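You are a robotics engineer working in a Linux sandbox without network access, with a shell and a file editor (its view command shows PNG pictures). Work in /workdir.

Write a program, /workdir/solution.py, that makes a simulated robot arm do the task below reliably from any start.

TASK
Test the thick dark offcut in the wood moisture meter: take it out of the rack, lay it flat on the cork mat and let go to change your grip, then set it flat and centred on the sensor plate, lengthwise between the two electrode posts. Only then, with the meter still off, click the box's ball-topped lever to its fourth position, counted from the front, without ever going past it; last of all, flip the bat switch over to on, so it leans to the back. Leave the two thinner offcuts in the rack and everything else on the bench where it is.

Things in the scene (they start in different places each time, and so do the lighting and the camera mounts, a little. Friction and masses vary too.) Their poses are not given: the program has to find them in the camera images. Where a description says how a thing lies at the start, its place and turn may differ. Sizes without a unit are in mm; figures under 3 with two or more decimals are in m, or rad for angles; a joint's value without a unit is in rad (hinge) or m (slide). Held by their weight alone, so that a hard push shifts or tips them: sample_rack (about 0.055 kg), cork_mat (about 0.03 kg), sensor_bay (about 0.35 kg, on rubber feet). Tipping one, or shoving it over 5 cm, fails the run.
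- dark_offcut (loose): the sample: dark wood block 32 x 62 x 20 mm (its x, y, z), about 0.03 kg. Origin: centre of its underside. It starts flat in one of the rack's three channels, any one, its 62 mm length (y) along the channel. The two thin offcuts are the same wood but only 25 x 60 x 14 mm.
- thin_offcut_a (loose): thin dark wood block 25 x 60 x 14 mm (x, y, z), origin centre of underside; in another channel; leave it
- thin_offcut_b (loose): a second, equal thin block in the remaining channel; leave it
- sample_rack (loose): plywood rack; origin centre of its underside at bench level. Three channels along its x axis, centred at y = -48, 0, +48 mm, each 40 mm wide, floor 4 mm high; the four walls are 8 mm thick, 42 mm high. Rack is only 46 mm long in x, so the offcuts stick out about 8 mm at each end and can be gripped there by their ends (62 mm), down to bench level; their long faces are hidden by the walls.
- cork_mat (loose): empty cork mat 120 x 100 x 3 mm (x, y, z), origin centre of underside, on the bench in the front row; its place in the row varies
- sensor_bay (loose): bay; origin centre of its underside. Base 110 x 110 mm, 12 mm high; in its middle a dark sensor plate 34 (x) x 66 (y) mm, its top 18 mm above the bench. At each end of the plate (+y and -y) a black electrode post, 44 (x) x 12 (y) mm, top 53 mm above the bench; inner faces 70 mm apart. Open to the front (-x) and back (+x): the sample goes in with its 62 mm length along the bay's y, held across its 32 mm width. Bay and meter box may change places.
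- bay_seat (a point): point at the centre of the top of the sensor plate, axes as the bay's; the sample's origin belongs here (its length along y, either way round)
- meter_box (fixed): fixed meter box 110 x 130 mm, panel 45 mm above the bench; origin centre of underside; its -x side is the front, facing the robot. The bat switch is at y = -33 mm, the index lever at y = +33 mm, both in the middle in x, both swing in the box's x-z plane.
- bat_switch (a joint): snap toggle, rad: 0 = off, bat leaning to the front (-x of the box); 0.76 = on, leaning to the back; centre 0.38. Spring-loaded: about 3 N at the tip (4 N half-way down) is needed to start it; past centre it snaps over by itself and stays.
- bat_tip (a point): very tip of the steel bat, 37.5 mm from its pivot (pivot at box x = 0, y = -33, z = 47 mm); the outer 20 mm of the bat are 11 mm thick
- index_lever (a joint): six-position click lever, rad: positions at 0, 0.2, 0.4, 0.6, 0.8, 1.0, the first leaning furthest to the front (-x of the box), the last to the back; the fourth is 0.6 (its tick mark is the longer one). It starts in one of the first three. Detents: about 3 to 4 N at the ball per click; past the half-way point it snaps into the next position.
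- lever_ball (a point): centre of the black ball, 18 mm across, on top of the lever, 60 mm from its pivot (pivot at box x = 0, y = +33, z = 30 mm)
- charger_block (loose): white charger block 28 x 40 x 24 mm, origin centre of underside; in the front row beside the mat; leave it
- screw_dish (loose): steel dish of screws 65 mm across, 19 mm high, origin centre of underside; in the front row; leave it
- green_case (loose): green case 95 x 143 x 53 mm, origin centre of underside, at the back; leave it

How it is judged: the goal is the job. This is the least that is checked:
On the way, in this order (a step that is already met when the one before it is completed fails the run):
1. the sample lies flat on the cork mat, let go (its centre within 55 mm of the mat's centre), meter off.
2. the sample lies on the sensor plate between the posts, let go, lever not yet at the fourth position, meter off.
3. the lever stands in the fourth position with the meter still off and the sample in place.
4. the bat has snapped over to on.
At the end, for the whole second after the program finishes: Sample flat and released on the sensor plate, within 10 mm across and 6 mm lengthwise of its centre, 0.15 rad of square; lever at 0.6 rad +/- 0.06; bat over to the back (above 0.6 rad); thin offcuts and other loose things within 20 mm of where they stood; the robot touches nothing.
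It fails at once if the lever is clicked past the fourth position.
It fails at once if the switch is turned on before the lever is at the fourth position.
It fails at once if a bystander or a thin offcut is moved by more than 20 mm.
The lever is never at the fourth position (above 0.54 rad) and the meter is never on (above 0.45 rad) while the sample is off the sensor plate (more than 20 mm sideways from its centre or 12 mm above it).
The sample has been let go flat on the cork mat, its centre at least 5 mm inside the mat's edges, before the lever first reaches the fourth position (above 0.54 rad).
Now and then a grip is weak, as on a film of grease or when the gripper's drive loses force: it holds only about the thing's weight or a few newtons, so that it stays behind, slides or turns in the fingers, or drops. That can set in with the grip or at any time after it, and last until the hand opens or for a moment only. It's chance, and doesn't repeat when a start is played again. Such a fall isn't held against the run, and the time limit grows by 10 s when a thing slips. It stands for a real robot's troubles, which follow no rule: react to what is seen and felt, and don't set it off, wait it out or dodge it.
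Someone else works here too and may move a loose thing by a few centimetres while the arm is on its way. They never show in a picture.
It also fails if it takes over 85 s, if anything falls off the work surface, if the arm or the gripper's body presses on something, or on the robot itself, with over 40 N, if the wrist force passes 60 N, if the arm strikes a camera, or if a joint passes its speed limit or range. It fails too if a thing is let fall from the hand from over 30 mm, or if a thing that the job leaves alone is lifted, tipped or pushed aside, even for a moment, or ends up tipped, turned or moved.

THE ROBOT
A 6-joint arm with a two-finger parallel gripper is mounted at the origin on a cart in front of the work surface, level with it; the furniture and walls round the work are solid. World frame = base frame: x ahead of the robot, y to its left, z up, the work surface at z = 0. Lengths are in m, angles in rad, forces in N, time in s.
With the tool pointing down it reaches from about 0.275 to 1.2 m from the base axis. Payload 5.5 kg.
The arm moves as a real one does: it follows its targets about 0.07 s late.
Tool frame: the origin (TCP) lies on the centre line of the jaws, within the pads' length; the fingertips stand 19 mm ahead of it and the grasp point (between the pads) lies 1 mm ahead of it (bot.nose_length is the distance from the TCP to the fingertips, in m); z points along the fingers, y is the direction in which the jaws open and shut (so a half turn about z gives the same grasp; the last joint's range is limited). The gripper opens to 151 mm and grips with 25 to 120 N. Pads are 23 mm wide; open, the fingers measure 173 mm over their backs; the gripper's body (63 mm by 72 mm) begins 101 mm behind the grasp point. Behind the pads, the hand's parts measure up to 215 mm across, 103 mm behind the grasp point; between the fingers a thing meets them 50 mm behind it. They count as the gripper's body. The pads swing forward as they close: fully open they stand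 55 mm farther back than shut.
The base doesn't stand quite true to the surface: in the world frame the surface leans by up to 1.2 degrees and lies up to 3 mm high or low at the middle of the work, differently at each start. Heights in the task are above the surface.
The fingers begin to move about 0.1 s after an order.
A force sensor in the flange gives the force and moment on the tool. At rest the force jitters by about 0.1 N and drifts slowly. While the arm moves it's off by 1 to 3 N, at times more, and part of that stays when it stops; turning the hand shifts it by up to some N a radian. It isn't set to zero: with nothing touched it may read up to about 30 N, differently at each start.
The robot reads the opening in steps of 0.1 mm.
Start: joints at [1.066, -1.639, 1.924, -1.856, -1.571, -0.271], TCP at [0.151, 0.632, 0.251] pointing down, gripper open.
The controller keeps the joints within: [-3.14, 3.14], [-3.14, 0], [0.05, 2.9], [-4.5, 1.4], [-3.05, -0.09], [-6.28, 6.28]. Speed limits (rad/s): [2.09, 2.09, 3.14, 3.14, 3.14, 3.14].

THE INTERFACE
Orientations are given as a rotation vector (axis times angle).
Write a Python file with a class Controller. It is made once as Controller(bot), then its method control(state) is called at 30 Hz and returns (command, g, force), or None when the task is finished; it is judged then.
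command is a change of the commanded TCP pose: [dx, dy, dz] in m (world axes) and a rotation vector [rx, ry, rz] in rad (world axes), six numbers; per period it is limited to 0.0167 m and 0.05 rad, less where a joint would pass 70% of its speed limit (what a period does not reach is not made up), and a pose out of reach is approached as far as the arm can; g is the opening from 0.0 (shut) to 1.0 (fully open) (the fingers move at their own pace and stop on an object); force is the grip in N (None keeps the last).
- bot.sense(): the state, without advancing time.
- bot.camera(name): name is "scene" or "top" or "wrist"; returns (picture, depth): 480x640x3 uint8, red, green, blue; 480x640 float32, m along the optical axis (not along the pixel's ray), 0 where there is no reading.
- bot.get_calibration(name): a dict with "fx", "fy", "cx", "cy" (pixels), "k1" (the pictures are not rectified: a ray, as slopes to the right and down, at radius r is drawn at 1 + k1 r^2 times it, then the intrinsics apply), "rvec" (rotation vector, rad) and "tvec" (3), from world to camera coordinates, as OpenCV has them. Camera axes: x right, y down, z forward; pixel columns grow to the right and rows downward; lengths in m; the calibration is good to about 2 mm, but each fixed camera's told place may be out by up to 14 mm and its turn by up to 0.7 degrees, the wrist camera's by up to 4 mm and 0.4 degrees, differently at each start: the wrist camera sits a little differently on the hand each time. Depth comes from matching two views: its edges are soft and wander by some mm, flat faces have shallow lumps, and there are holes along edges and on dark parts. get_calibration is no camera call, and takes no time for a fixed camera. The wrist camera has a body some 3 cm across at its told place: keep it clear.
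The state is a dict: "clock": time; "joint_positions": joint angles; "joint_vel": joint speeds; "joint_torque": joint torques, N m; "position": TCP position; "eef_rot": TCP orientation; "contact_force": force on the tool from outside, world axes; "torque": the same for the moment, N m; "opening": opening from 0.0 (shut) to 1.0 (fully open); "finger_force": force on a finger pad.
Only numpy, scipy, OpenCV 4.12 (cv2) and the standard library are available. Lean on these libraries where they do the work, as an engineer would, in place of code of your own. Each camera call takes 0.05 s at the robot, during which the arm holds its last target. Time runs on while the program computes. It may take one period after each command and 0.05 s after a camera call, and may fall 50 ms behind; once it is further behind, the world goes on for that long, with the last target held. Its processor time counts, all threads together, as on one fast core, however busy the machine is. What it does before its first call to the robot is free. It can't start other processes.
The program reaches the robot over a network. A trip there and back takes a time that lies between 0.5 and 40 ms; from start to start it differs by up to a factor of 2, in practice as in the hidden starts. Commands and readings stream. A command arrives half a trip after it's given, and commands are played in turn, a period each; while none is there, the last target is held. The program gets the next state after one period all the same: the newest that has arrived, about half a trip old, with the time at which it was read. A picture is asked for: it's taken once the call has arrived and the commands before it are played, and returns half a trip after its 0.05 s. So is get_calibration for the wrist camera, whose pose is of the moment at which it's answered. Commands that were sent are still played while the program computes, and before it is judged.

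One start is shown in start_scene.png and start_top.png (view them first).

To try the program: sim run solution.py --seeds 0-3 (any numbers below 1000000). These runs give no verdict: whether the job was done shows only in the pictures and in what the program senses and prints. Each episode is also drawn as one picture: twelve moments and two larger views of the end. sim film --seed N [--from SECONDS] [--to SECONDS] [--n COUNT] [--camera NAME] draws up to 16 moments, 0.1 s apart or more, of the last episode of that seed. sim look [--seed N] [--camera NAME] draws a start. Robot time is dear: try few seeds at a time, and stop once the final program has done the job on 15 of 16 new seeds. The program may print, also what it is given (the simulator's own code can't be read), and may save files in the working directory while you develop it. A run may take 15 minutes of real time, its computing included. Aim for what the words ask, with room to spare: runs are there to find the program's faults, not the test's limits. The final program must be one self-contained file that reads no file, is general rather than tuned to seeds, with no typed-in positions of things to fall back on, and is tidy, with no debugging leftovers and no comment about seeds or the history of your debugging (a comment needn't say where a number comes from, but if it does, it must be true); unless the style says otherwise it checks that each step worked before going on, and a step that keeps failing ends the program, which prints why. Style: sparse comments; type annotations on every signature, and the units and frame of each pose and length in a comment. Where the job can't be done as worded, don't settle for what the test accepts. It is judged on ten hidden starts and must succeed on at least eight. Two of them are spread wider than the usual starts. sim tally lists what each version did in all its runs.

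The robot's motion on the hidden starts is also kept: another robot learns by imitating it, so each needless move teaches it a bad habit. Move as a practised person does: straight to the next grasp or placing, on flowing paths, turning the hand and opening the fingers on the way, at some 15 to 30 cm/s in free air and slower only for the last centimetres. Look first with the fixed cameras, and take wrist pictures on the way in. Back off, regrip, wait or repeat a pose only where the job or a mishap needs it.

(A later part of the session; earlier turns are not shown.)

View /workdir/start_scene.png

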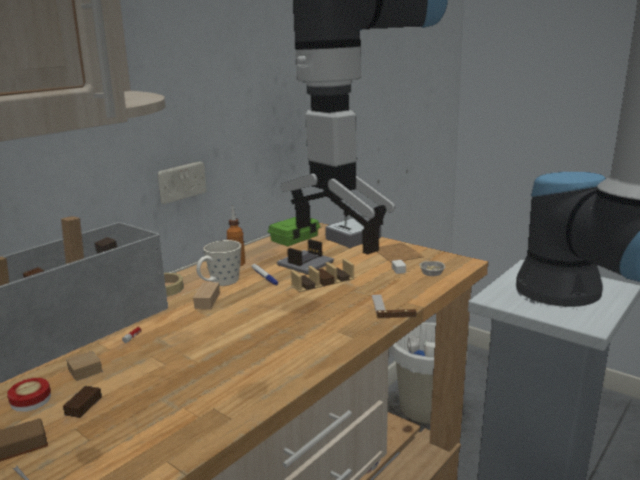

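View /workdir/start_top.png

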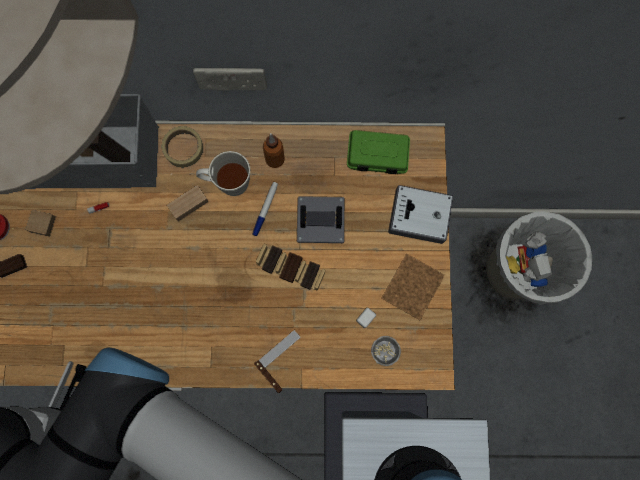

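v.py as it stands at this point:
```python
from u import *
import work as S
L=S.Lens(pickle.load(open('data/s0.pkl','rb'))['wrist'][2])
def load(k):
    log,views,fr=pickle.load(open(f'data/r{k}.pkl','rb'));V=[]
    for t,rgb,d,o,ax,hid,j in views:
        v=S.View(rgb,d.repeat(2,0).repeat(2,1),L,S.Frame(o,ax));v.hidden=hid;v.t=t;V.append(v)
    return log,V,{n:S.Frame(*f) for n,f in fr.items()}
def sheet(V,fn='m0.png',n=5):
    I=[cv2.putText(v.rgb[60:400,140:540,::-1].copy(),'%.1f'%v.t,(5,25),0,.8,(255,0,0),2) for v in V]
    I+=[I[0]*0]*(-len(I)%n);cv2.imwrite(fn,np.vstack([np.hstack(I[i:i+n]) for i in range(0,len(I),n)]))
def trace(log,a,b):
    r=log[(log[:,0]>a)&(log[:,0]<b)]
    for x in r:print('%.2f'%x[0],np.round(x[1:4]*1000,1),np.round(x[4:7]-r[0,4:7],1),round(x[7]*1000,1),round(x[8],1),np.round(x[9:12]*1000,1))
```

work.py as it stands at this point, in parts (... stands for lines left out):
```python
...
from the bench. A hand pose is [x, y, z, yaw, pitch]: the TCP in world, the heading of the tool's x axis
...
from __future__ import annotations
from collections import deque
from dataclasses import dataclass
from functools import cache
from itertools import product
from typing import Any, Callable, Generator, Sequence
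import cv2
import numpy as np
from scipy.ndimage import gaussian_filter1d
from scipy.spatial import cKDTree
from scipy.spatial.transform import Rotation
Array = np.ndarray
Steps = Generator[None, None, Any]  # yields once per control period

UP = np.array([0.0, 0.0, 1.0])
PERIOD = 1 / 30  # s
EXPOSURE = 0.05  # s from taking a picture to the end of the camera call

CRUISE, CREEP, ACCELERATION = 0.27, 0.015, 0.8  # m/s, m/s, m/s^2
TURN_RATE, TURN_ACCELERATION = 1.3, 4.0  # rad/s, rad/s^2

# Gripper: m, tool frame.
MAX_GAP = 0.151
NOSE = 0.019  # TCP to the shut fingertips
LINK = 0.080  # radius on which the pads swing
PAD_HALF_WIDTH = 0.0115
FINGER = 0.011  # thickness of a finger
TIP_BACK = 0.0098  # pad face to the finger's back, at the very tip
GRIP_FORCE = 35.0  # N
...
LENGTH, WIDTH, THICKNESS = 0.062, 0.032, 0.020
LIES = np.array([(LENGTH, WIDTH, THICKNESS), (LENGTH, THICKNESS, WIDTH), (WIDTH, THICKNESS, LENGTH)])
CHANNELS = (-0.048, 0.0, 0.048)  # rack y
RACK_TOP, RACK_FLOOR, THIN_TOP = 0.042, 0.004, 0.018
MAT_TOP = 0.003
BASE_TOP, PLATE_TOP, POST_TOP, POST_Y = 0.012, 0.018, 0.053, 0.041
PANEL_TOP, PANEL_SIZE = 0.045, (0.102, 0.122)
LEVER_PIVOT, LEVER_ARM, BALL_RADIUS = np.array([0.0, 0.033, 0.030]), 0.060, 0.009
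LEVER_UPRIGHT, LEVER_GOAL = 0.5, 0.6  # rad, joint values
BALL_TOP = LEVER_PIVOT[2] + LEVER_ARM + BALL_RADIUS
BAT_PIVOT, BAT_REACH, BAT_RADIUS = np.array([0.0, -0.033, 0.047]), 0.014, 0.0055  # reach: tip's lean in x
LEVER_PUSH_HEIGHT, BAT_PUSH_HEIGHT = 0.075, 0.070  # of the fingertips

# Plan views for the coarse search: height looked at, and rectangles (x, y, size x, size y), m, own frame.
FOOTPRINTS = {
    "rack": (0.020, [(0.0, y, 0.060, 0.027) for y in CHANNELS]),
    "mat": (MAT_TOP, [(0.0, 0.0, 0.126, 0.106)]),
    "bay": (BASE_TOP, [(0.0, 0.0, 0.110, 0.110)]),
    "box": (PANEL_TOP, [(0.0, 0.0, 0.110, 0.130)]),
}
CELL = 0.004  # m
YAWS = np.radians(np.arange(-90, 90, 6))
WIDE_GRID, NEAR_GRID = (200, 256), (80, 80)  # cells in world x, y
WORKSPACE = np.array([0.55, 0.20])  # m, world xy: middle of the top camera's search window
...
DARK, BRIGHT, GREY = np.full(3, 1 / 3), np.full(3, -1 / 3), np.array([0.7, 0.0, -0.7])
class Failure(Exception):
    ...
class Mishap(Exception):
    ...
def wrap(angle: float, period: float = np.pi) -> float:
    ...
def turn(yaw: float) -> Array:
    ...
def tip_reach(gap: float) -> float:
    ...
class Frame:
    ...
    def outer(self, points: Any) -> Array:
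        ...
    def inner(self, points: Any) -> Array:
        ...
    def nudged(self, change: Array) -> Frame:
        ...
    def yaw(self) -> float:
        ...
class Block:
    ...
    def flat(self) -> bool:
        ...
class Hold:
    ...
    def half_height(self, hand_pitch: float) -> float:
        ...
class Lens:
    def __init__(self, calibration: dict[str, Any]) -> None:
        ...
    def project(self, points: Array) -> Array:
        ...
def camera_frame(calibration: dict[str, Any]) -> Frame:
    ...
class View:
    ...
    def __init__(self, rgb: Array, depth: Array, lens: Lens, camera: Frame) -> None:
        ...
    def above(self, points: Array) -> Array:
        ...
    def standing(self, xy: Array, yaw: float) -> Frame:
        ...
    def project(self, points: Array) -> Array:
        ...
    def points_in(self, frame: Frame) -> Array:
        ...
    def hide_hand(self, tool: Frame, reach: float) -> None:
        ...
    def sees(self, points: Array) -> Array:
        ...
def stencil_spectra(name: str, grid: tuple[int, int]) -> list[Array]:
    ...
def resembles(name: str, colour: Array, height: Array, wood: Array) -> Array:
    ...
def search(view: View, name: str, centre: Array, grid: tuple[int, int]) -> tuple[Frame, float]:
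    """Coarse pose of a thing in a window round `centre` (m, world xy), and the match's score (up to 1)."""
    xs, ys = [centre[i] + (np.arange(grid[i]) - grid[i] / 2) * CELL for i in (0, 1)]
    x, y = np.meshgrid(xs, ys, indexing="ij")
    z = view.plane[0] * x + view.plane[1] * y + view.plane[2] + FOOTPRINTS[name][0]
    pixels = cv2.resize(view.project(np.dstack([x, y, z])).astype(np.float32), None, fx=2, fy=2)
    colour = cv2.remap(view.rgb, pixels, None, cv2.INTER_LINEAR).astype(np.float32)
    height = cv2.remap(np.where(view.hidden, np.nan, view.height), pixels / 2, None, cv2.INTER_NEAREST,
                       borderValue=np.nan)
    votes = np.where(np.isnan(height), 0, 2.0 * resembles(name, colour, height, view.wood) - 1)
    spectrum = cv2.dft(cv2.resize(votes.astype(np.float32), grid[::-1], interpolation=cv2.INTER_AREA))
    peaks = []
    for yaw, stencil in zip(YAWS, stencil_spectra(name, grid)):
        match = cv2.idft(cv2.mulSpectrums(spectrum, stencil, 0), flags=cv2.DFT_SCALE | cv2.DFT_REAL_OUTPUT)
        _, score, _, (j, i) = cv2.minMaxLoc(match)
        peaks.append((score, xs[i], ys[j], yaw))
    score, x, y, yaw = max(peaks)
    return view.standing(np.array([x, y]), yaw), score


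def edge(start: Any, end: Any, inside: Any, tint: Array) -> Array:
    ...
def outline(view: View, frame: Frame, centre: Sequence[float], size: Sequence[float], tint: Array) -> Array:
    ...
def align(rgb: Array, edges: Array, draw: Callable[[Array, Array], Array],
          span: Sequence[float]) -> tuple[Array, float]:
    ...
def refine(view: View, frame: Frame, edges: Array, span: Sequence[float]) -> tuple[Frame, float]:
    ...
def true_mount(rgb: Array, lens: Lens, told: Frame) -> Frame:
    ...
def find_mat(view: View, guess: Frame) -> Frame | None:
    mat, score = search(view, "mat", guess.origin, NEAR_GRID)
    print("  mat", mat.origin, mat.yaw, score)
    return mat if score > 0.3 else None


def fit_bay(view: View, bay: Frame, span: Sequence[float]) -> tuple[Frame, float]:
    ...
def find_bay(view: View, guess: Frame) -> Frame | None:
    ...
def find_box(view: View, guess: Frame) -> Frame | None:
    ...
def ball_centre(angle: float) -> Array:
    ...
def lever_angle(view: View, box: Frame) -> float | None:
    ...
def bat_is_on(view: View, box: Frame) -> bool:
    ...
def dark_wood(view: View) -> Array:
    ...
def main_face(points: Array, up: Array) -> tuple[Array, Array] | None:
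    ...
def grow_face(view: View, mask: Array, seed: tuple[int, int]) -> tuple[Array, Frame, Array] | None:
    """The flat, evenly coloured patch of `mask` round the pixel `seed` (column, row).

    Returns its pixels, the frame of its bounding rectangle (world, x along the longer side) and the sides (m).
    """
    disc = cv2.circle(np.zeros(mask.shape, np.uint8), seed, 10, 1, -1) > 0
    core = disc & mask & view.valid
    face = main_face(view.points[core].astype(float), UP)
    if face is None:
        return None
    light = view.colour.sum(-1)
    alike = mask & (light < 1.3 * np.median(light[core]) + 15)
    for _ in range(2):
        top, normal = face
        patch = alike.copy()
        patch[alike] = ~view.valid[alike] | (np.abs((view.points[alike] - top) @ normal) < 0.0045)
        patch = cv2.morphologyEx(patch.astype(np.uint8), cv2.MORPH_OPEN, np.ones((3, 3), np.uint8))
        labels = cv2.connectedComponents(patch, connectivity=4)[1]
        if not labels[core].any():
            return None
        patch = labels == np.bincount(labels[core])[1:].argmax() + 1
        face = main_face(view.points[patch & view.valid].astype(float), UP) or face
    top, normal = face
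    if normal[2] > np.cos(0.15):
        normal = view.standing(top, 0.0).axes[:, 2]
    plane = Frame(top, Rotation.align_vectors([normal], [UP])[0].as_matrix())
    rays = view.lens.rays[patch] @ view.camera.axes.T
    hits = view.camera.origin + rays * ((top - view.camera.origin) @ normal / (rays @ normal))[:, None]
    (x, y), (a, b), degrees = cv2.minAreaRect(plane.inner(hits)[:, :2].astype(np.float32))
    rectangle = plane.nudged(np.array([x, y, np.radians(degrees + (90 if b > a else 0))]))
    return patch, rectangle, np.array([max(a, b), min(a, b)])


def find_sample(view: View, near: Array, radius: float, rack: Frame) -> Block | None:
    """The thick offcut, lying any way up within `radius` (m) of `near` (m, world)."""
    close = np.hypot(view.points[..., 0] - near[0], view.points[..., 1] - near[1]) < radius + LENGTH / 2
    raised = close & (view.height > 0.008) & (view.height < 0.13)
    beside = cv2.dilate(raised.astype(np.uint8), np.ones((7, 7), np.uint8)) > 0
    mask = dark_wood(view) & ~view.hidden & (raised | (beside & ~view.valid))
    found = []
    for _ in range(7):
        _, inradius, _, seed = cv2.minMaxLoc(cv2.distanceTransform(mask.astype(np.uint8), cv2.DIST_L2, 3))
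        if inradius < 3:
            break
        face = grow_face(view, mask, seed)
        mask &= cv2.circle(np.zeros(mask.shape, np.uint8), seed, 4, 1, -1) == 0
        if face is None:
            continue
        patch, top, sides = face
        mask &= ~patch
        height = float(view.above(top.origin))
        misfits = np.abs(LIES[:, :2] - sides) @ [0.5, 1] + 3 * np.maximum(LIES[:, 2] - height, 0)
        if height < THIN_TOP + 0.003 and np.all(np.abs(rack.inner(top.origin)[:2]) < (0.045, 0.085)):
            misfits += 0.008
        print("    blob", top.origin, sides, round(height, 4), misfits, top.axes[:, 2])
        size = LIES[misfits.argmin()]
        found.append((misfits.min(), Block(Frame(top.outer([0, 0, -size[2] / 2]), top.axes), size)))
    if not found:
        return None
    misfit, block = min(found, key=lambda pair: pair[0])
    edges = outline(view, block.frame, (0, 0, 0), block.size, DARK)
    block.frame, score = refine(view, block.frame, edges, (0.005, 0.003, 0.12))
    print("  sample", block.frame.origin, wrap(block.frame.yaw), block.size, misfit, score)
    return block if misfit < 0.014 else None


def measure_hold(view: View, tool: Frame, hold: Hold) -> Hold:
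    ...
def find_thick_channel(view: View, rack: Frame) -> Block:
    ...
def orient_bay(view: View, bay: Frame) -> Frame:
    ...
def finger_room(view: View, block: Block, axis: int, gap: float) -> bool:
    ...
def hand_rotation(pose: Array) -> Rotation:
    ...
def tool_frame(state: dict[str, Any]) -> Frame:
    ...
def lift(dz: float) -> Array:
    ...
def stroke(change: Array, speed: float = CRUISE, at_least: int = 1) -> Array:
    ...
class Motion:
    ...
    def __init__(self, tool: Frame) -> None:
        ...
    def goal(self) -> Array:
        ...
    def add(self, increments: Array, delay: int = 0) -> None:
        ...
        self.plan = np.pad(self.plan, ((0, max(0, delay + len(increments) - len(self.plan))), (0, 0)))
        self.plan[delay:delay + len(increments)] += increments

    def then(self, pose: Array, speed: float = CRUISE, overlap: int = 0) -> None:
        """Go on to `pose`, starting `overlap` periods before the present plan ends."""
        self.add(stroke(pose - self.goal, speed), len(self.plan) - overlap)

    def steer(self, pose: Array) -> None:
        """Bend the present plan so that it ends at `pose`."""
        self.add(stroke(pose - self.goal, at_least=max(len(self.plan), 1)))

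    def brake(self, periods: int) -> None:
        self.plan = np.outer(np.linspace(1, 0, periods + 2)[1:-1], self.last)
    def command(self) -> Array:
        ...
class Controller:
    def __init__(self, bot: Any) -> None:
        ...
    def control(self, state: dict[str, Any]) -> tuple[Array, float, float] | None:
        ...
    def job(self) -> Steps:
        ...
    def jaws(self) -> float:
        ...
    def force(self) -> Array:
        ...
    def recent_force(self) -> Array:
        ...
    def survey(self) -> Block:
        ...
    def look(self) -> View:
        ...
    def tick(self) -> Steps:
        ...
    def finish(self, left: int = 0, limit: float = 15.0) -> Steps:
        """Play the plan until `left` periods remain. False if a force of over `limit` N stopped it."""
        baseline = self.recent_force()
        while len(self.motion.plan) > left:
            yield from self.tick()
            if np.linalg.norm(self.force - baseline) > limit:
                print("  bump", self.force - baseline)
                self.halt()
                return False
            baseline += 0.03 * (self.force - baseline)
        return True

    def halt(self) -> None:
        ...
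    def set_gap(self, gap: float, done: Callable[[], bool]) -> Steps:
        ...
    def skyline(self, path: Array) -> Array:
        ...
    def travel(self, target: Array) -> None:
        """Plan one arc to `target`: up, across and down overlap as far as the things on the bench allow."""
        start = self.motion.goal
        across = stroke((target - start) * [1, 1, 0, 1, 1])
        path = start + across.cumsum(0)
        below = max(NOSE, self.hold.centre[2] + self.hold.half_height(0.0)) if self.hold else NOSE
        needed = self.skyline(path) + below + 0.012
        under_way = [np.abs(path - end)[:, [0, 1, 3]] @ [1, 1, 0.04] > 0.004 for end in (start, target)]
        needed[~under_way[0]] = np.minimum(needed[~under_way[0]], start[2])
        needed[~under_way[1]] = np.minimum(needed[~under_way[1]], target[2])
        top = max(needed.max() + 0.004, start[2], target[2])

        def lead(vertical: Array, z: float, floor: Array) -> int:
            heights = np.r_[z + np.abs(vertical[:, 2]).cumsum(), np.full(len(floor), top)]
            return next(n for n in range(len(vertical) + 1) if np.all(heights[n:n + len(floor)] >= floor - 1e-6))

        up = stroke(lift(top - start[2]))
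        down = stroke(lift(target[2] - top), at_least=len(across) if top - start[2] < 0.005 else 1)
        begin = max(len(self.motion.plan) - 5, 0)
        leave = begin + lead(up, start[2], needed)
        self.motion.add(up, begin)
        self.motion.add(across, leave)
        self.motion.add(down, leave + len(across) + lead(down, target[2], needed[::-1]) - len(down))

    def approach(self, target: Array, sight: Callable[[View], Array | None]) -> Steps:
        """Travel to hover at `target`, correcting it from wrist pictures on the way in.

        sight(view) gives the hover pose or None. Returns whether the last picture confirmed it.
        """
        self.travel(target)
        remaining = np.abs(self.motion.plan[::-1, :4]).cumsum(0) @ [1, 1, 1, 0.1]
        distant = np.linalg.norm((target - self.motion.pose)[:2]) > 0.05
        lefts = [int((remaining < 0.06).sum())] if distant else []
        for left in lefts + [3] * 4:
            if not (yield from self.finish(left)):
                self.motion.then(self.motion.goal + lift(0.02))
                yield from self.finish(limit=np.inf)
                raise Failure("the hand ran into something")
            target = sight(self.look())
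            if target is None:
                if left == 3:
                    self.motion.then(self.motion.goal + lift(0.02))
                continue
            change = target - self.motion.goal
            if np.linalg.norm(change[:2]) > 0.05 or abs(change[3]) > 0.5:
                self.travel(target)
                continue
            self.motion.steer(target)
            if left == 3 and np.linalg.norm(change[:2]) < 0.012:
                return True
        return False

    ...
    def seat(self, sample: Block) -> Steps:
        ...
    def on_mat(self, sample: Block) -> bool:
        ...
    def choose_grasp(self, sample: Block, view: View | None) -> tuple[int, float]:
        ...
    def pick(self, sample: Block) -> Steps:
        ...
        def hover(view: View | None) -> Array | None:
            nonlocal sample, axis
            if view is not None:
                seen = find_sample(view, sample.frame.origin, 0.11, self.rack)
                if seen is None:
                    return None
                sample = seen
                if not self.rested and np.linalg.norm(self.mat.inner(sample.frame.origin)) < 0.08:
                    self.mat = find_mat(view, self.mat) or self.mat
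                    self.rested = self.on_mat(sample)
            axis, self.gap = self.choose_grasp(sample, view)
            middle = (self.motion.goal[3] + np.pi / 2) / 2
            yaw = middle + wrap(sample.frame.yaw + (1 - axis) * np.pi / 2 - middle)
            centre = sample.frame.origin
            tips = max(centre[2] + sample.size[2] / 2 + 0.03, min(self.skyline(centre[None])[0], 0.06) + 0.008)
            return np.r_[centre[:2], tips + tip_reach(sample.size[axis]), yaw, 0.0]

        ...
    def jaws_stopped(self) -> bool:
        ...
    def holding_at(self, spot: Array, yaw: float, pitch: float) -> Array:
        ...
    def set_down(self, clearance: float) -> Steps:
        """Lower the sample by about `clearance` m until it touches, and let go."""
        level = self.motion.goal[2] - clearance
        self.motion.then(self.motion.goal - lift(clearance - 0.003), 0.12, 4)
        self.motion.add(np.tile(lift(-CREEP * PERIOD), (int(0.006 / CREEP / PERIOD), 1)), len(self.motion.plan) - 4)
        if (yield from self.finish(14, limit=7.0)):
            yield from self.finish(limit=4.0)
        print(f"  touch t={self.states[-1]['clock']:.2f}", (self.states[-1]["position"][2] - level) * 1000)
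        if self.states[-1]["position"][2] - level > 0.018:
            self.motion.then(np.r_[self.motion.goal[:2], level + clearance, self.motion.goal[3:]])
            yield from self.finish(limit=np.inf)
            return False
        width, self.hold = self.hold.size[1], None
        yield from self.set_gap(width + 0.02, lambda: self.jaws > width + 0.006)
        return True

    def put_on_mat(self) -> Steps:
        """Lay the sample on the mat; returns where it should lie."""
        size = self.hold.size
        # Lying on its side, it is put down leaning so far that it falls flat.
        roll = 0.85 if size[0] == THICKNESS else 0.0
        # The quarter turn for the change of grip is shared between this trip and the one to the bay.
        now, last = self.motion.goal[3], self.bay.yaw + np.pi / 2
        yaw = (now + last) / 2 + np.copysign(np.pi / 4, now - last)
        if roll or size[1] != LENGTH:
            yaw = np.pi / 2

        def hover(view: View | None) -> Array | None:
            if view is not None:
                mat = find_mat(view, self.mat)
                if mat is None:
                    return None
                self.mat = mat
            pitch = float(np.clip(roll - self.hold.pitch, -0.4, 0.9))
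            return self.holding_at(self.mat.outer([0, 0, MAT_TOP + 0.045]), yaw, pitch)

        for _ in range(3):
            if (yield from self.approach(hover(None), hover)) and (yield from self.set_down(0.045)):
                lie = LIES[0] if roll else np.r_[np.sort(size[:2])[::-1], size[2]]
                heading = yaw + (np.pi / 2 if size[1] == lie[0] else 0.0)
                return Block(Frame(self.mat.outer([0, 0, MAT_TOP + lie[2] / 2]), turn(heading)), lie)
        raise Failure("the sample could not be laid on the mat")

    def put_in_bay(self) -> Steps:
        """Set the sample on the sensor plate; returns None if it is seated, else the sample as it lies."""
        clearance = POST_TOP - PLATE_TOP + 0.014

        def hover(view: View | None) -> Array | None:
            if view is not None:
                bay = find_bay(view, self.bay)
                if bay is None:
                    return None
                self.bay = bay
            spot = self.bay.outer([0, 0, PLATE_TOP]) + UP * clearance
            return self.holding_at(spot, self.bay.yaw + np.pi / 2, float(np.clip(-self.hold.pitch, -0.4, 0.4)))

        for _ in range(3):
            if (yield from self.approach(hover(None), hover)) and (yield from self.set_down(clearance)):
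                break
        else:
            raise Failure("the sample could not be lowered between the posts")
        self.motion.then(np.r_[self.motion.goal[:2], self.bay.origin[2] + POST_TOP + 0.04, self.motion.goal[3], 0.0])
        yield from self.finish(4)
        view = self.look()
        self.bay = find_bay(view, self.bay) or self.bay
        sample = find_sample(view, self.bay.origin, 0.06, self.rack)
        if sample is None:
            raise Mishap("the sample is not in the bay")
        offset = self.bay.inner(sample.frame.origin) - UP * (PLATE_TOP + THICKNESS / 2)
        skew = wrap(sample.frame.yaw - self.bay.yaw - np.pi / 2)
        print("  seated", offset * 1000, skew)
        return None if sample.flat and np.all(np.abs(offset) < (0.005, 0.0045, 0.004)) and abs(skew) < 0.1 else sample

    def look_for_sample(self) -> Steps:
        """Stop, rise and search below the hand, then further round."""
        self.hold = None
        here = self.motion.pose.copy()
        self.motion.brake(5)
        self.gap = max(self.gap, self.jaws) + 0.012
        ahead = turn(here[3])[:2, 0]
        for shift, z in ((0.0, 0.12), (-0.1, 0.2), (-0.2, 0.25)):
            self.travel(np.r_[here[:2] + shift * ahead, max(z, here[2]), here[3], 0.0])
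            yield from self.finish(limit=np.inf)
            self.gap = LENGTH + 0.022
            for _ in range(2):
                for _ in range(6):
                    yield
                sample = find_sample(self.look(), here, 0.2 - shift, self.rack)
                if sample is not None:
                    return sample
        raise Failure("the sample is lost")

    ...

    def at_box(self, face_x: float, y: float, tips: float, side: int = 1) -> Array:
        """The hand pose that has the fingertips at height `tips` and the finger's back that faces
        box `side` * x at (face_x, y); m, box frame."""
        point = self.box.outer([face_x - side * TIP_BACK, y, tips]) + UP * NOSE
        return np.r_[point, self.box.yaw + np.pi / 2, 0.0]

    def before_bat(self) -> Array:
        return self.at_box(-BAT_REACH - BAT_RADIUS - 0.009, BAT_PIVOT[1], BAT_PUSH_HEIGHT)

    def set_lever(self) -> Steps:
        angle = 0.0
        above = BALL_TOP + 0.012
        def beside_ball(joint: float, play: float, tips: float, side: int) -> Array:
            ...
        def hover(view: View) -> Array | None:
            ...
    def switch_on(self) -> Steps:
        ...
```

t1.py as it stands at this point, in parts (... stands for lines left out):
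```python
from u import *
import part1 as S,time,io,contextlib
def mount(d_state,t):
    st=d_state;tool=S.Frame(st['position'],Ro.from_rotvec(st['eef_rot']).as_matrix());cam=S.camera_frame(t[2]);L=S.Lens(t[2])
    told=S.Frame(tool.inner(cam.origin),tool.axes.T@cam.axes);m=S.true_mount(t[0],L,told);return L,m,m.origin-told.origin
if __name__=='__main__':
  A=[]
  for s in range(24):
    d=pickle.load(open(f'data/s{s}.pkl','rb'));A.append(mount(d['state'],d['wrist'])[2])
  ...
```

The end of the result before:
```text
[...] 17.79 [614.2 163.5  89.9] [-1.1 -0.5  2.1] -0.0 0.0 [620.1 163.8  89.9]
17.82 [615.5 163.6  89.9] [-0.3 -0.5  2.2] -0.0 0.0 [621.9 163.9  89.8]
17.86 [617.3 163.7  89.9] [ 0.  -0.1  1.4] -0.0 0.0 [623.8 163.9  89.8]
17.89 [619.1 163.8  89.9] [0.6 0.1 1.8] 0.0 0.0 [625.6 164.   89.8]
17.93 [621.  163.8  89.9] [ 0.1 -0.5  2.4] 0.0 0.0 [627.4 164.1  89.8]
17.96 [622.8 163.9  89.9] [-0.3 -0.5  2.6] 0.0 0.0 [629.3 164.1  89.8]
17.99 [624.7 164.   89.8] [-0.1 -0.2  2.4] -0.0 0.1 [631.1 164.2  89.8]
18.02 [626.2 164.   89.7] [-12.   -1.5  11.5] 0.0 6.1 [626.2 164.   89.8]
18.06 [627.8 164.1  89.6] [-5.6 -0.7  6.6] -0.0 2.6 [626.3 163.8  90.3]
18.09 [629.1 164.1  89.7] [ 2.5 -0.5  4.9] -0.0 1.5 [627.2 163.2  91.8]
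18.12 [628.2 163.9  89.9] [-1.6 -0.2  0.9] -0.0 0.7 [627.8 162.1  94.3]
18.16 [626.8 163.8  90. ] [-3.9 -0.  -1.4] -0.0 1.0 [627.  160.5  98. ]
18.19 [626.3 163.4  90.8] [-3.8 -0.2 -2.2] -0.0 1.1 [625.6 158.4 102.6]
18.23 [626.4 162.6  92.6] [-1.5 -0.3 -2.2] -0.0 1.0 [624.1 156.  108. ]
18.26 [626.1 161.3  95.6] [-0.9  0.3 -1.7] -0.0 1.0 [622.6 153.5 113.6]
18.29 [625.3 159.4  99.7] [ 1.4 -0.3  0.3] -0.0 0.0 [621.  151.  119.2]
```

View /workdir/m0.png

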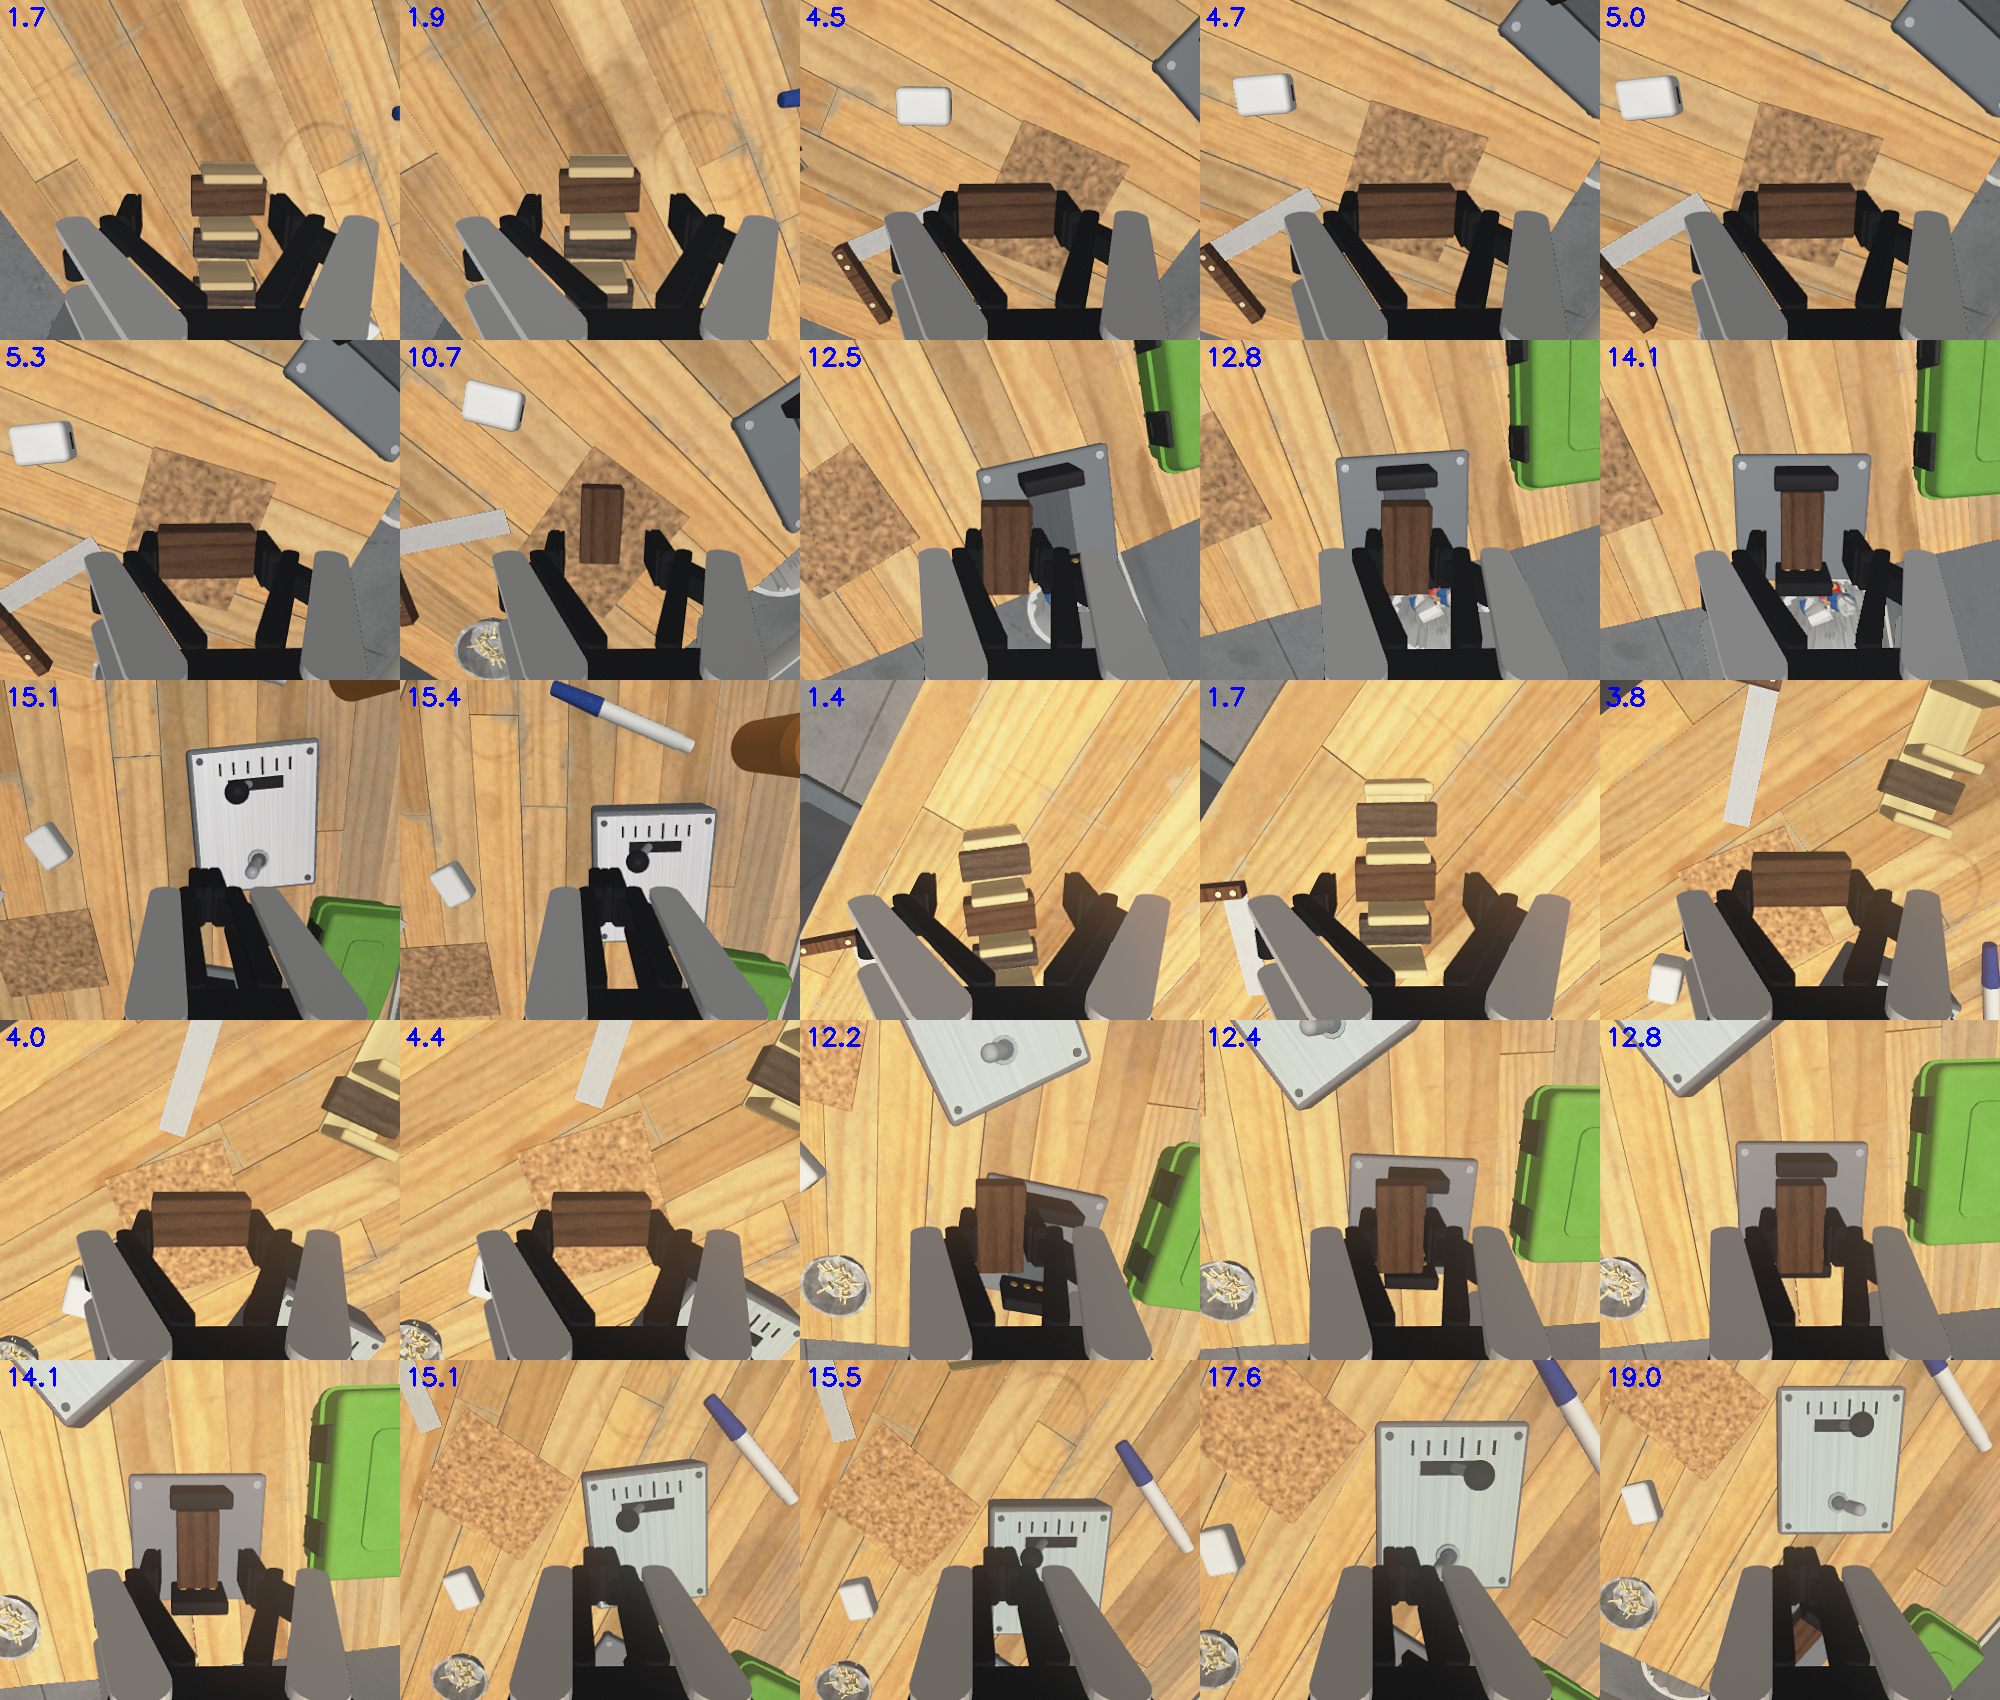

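```bash
cd /workdir; cat > t3.py <<'E'
from v import *
R=S.resembles;out=[]
def rs(n,c,h,w):
    r=R(n,c,h,w);o=c[...,::-1].astype('u1').copy();o2=np.where(np.isnan(h),128,r*255).astype('u1');out.append(np.vstack([o,np.dstack([o2]*3)]));return r
S.resembles=rs
for k,idx in((97767,(2,3,4,5,10,11)),(27630,(2,3,4,9,10,10))):
    log,V,F=load(k)
    for i in idx:S.find_mat(V[i],F['mat'])
cv2.imwrite('m0.png',cv2.resize(np.vstack([np.hstack(out[:6]),np.hstack(out[6:])]),None,fx=2,fy=2,interpolation=0))
E
python3 t3.py
```

View /workdir/m0.png

```text
  mat [ 0.426   0.056  -0.0008] 0.10475420978438994 0.43280401825904846
  mat [ 0.442   0.048  -0.0013] -1.4661131493354294 0.4550946354866028
  mat [ 0.43    0.052  -0.0007] 0.1047526593230977 0.4546228349208832
  mat [ 0.43    0.052  -0.0006] 0.10475553819307264 0.4400986135005951
  mat [ 0.426   0.052  -0.0004] 0.10474353532296829 0.533721387386322
  mat [ 0.438   0.048  -0.0006] -1.4661176938166134 0.36222192645072937
  mat [0.402  0.24   0.0015] 0.4189158939018227 0.28451162576675415
  mat [0.406  0.2    0.0012] -0.31423295602200174 0.3608759343624115
  mat [0.406  0.208  0.0014] -0.10476656181359749 0.442005455493927
  mat [0.41   0.208  0.0016] -0.20949349120512226 0.41083547472953796
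  mat [0.39   0.208  0.0018] 1.4661217397421153 0.4407215118408203
  mat [0.39   0.208  0.0018] 1.4661217397421153 0.4407215118408203
```

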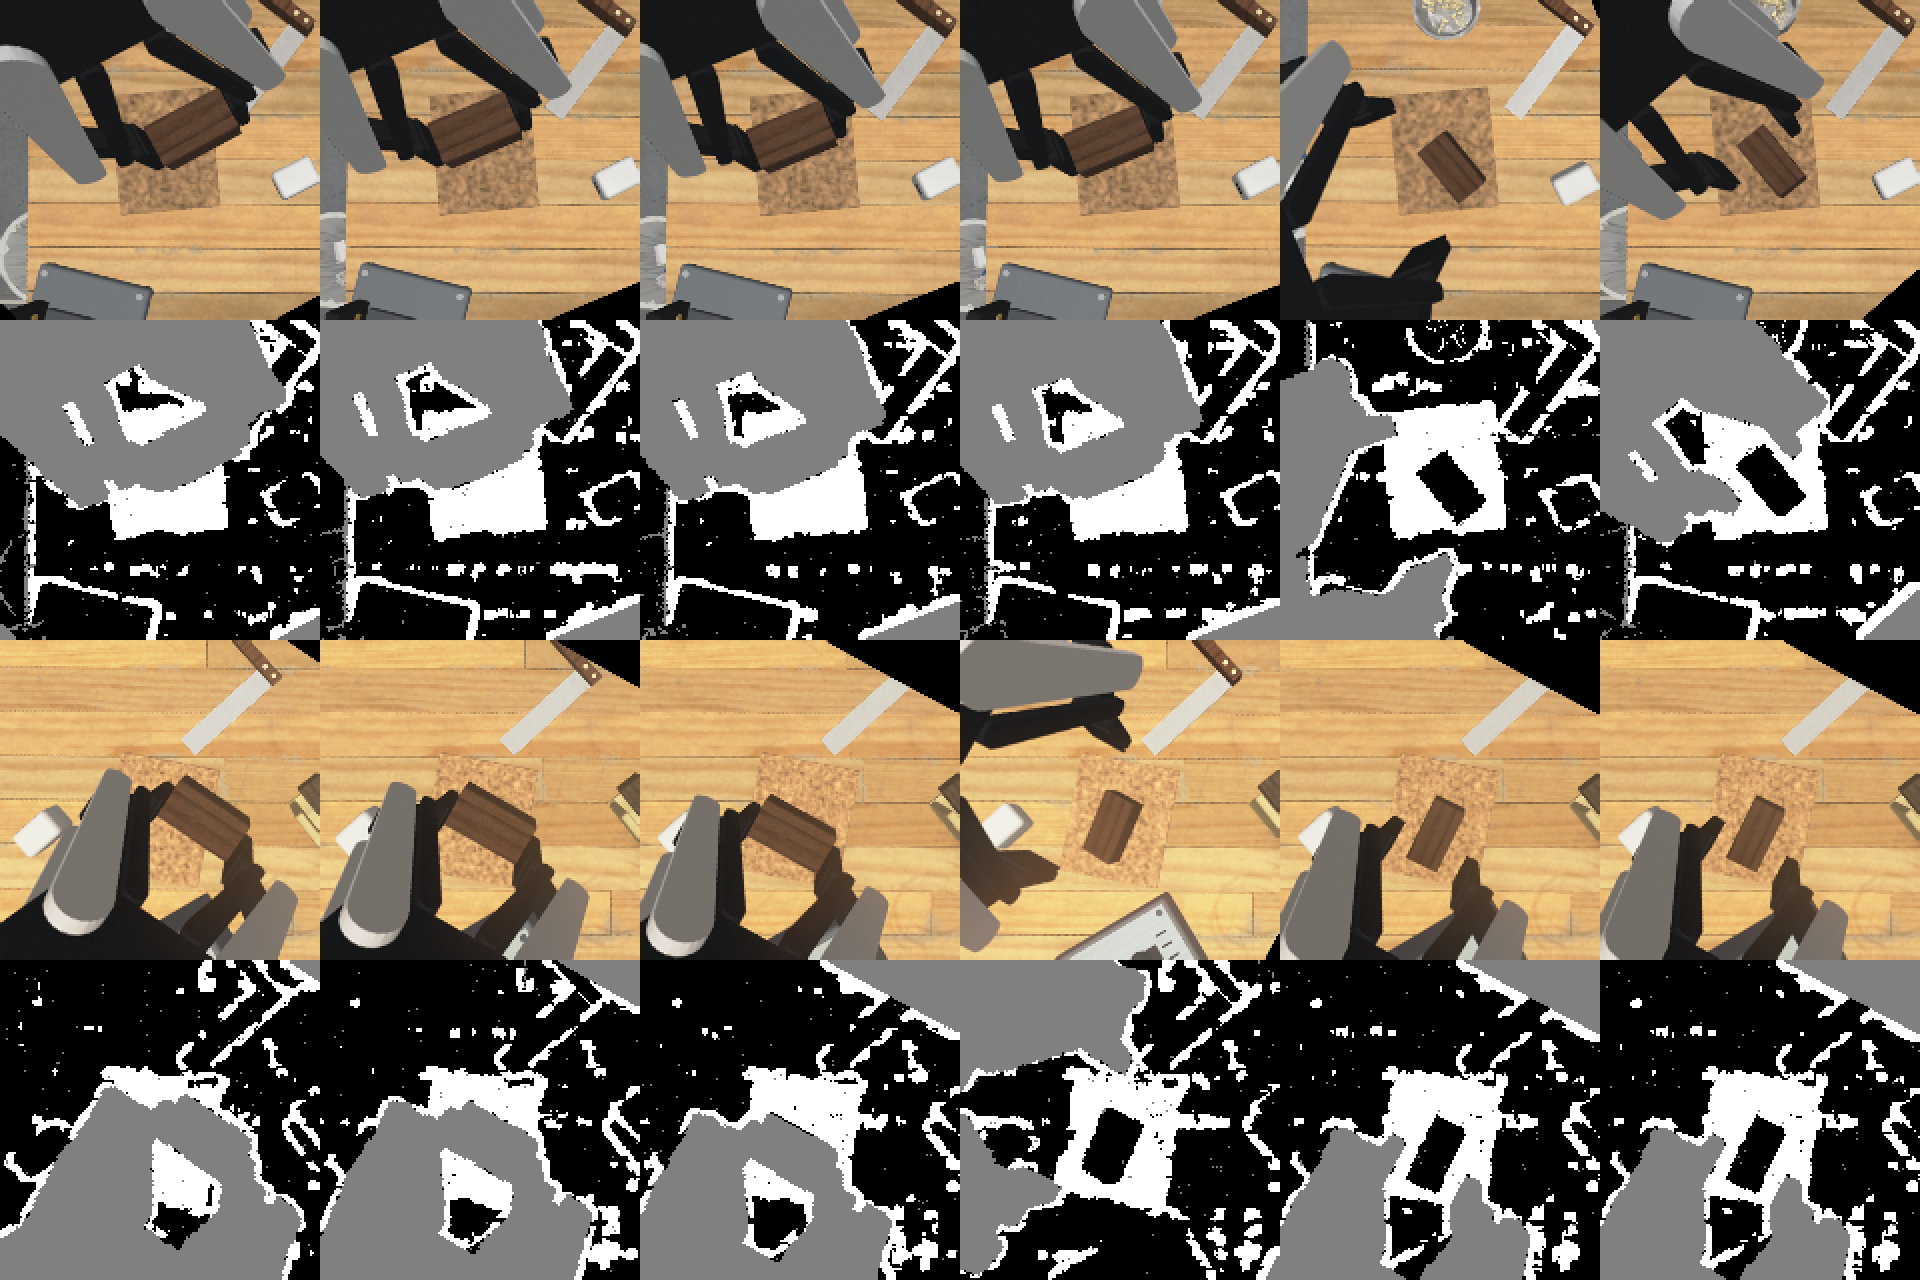

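```bash
cd /workdir; cat > ed.py <<'E'
def edit(pairs,fn='work.py'):
    s=open(fn).read()
    for a,b in pairs:
        assert s.count(a)==1,(s.count(a),a)
        s=s.replace(a,b)
    open(fn,'w').write(s)
E
python3 - <<'E'
from ed import edit
edit([
("(0.0, 0.0, 0.126, 0.106)","(0.0, 0.0, 0.128, 0.112)"),
("0.27, 0.015, 0.8","0.27, 0.010, 0.8"),
("LEVER_PUSH_HEIGHT, BAT_PUSH_HEIGHT = 0.075, 0.070  # of the fingertips\n",""),
('''    votes = np.where(np.isnan(height), 0, 2.0 * resembles(name, colour, height, view.wood) - 1)
''','''    unknown = np.isnan(height)
    if name == "mat":
        covered = cv2.medianBlur((unknown | (height > 0.01)).astype(np.uint8), 3)
        unknown |= cv2.dilate(covered, np.ones((7, 7), np.uint8)) > 0
    votes = np.where(unknown, 0, 2.0 * resembles(name, colour, height, view.wood) - 1)
'''),
("return mat if score > 0.3 else None","return mat if score > 0.25 else None"),
('''    alike = mask & (light < 1.3 * np.median(light[core]) + 15)
''','''    redness = cv2.blur(view.colour[..., 0] / (view.colour[..., 1] + 1), (2, 2))
    alike = mask & (light < 1.3 * np.median(light[core]) + 15) & (redness > 0.88 * np.median(redness[core]))
'''),
("radius: float, rack: Frame) -> Block","radius: float) -> Block"),
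('''        if height < THIN_TOP + 0.003 and np.all(np.abs(rack.inner(top.origin)[:2]) < (0.045, 0.085)):
            misfits += 0.008
''','''        if height < (THIN_TOP + THICKNESS) / 2 + 0.0005 and sides[1] < WIDTH - 0.003:
            continue
'''),
("(0.005, 0.003, 0.12)","(0.004, 0.002, 0.1)"),
("misfit < 0.014","misfit < 0.012"),
("0.11, self.rack)","0.11)"),("0.06, self.rack)","0.06)"),("0.2 - shift, self.rack)","0.2 - shift)"),
('''    def steer(''','''    def follow(self, poses: Array, speed: float, overlap: int) -> None:
        """Go on through `poses` as one stroke."""
        poses = np.r_[[self.goal], poses]
        lengths = np.r_[0, np.linalg.norm(np.diff(poses[:, :3], axis=0), axis=1).cumsum()]
        progress = np.r_[0, stroke(lift(lengths[-1]), speed)[:, 2].cumsum()]
        path = np.array([np.interp(progress, lengths, column) for column in poses.T]).T
        self.add(np.diff(path, axis=0), len(self.plan) - overlap)

    def steer('''),
("[1, 1, 0.04] > 0.004","[1, 1, 0.04] > 0.0015"),
("sight: Callable[[View], Array | None]) -> Steps:","sight: Callable[[View], Array | None], slack: float = 0.012) -> Steps:"),
('''                raise Failure("the hand ran into something")''','''                return False'''),
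("np.linalg.norm(change[:2]) < 0.012:","np.linalg.norm(change[:2]) < slack:"),
("Returns whether the last picture confirmed it.","Returns whether the last picture confirmed it\n        to within `slack` m."),
('''                sample = seen
''','''                if np.linalg.norm(self.rack.inner(sample.frame.origin)) < 0.06:
                    rack, score = search(view, "rack", self.rack.origin, NEAR_GRID)
                    print("  rack", rack.origin, score)
                    self.rack = rack if score > 0.4 else self.rack
                sample = seen
'''),
('''            axis, self.gap = self.choose_grasp(sample, view)
''','''            axis, gap = self.choose_grasp(sample, view)
            if self.motion.pose[2] - NOSE > sample.frame.origin[2] + sample.size[2] / 2 + 0.01:
                self.gap = gap
'''),
('''        self.motion.then(self.motion.goal - lift(clearance - 0.003), 0.12, 4)
        self.motion.add(np.tile(lift(-CREEP * PERIOD), (int(0.006 / CREEP / PERIOD), 1)), len(self.motion.plan) - 4)
        if (yield from self.finish(14, limit=7.0)):
            yield from self.finish(limit=4.0)
''','''        creep = np.tile(lift(-CREEP * PERIOD), (int(0.0055 / CREEP / PERIOD), 1))
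        self.motion.then(self.motion.goal - lift(clearance - 0.004), 0.12, 4)
        self.motion.add(creep, len(self.motion.plan) - 2)
        if (yield from self.finish(len(creep) - 5, limit=7.0)):
            yield from self.finish(limit=4.0)
'''),
("(yield from self.approach(hover(None), hover)) and (yield from self.set_down(0.045))","(yield from self.approach(hover(None), hover, 0.02)) and (yield from self.set_down(0.045))"),
('''        here = self.motion.pose.copy()
        self.motion.brake(5)
''','''        self.motion.brake(5)
        here = self.motion.goal
'''),
("(0.0, 0.12), (-0.1","(0.0, 0.11), (-0.1"),
])
s=open('work.py').read()
s=s[:s.index("    def before_bat")]+'''    def at_ball(self, angle: float, side: int, play: float = 0.0) -> Array:
        """The hand pose `play` m short of the ball at lever `angle`; it rises as the ball rolls on the finger."""
        x, y, z = ball_centre(angle)
        tips = z - 0.008 + BALL_RADIUS * min(angle - LEVER_GOAL, 0.0)
        return self.at_box(x - side * (BALL_RADIUS + play), y, tips, side)

    def at_bat(self, face_x: float) -> Array:
        """The hand pose for the finger's back at box x = `face_x` m; it rises with the bat's tip."""
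        return self.at_box(face_x, BAT_PIVOT[1], 0.075 + 0.38 * face_x)

    def over(self, pose: Array) -> Array:
        """`pose`, raised so that the fingertips clear the ball."""
        return np.r_[pose[:2], self.box.origin[2] + BALL_TOP + 0.012 + NOSE, pose[3:]]

    def set_lever(self) -> Steps:
        """Click the lever to the fourth position; ends in front of the bat, from where the ball is in view."""
        readings = []

        def hover(view: View) -> Array | None:
            box = find_box(view, self.box)
            if box is None:
                return None
            self.box, reading = box, lever_angle(view, box)
            if reading is not None:
                readings.append(reading)
            return self.over(self.at_ball(min(readings, default=0.0), 1, 0.007))

        self.gap = 0.0
        if not (yield from self.approach(self.over(self.at_ball(0.0, 1, 0.007)), hover)):
            raise Failure("the hand could not be brought over the lever")
        angle, side, short = min(readings, default=0.0), 1, 0.02
        for _ in range(3):
            aim = LEVER_GOAL - side * short
            self.motion.then(self.at_ball(angle, side, 0.007), 0.14, 4)
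            self.motion.follow([self.at_ball(a, side) for a in np.linspace(angle, aim, 8)], 0.04, 4)
            yield from self.finish(limit=20.0)
            back_off, next_stop = self.at_ball(aim, side, 0.014), self.at_bat(BAT_START)
            if side < 0:
                back_off, next_stop = self.over(back_off), self.over(next_stop)
            self.motion.then(back_off)
            self.motion.then(next_stop, 0.2, 7 if side > 0 else 0)
            yield from self.finish(2)
            angle = lever_angle(self.look(), self.box)
            if angle is None:
                raise Failure("the lever's ball is not to be seen")
            if abs(angle - LEVER_GOAL) < 0.04:
                return
            if angle > LEVER_GOAL + 0.1:
                raise Failure("the lever went past the fourth position")
            side, short = 1 if angle < LEVER_GOAL else -1, short - 0.02
            self.travel(self.over(self.at_ball(angle, side, 0.007)))
        raise Failure("the lever would not stay in the fourth position")

    def switch_on(self) -> Steps:
        for face_x in (-0.001, 0.001, 0.003):
            if np.abs(self.at_bat(BAT_START) - self.motion.goal).max() > 0.001:
                self.travel(self.at_bat(BAT_START))
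            self.motion.then(self.at_bat(face_x), 0.045, 3)
            yield from self.finish(limit=25.0)
            self.motion.then(self.at_box(-0.02, BAT_PIVOT[1], BALL_TOP))
            self.motion.then(self.at_box(-0.03, BAT_PIVOT[1] - 0.025, BALL_TOP + 0.03), 0.2, 8)
            yield from self.finish(limit=np.inf)
            if bat_is_on(self.look(), self.box):
                return
        raise Failure("the bat switch would not snap over")
'''
s=s.replace('''BAT_PIVOT, BAT_REACH, BAT_RADIUS = np.array([0.0, -0.033, 0.047]), 0.014, 0.0055  # reach: tip's lean in x''','''BAT_PIVOT = np.array([0.0, -0.033, 0.047])
BAT_START = -0.026  # box x of a finger that stands just clear of the bat's tip when it is off''')
open('work.py','w').write(s)
E
python3 t3.py; cat > t4.py <<'E'
from v import *
import io,contextlib
for s in range(24):
    t=pickle.load(open(f'data/s{s}.pkl','rb'))['top'];v=S.View(t[0],t[1],S.Lens(t[2]),S.camera_frame(t[2]))
    r={k:S.search(v,k,S.WORKSPACE,S.WIDE_GRID) for k in S.FOOTPRINTS};m,sc=r['mat']
    print(s,np.round([*m.origin[:2],m.yaw,sc],2),round(S.orient_bay(v,r['bay'][0]).yaw,2),np.round(r['rack'][0].inner(S.find_thick_channel(v,r['rack'][0]).frame.origin)[1],3))
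log,V,F=load(27630)
for v in V[:2]:S.find_sample(v,F['rack'].origin,.11)
E
python3 t4.py
```

```text
  mat [ 0.426   0.052  -0.0009] 0.10475420978438994 0.3935719132423401
  mat [ 0.426   0.052  -0.0011] 0.10475632770855109 0.45160895586013794
  mat [ 0.43    0.052  -0.0007] 0.1047526593230977 0.4465542733669281
  mat [ 0.43    0.052  -0.0006] 0.10475553819307264 0.4271937310695648
  mat [ 0.426   0.048  -0.0005] 0.10474353532296829 0.6145877838134766
  mat [ 0.43    0.052  -0.0005] 0.10476087304754793 0.36914610862731934
  mat [0.406  0.208  0.0015] -0.20950248215889605 0.21469779312610626
  mat [0.406  0.208  0.0012] -0.10476802309793935 0.30619603395462036
  mat [0.406  0.208  0.0014] -0.10476656181359749 0.4000004827976227
  mat [0.406  0.208  0.0017] -0.10475443416281495 0.4903136193752289
  mat [0.406  0.208  0.0015] -0.10476492939673063 0.4521354138851166
  mat [0.406  0.208  0.0015] -0.10476492939673063 0.4521354138851166
0 [0.43 0.05 0.1  0.65] -0.31 0.048
1 [ 0.39  0.22 -0.1   0.59] -0.1 0.0
2 [ 0.44 -0.03 -0.21  0.48] -0.1 0.048
3 [0.5  0.19 0.21 0.54] -0.21 -0.048
4 [0.39 0.17 0.42 0.56] 0.1 0.0
5 [ 0.47  0.08 -0.1   0.55] -0.0 0.048
6 [ 0.39  0.14 -0.    0.57] 0.1 0.048
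7 [0.45 0.22 0.42 0.46] -0.21 -0.048
8 [ 0.42 -0.04 -0.21  0.42] 0.21 0.048
9 [ 0.47  0.22 -0.42  0.52] -0.1 -0.0
10 [ 0.41 -0.03  0.31  0.48] 0.21 0.048
11 [ 0.41 -0.04 -0.21  0.5 ] -0.1 -0.048
12 [0.34 0.29 0.   0.53] 0.1 0.0
13 [ 0.45  0.18 -0.    0.64] 0.1 -0.0
14 [ 0.43 -0.02 -0.21  0.64] 0.21 0.048
15 [ 0.42 -0.03 -0.21  0.57] 0.21 0.048
16 [ 0.42  0.03 -0.    0.6 ] 0.21 -0.0
17 [ 0.41  0.08 -0.31  0.7 ] -0.21 -0.048
18 [0.47 0.11 0.21 0.63] -0.21 -0.048
19 [0.45 0.25 0.1  0.55] -0.21 -0.0
20 [0.39 0.17 0.1  0.62] 0.0 0.048
21 [ 0.44 -0.02 -0.1   0.57] -0.0 -0.048
22 [ 0.43  0.21 -0.31  0.6 ] -0.21 0.048
23 [0.34 0.25 0.1  0.61] -0.31 -0.048
    blob [0.3612 0.405  0.0268] [0.0597 0.0338] 0.0245 [0.0029 0.0374 0.1401] [0.0191 0.0046 0.9998]
  sample [0.3598 0.4065 0.0168] 0.6576711015727201 [0.062 0.032 0.02 ] 0.002902314230799674 0.42358714313186097
    blob [0.3614 0.4064 0.0265] [0.0603 0.0327] 0.0245 [0.0016 0.0361 0.1394] [0.0186 0.0042 0.9998]
  sample [0.3608 0.4069 0.0165] 0.6597829786559792 [0.062 0.032 0.02 ] 0.0015926847010850897 0.41775235915000264
```

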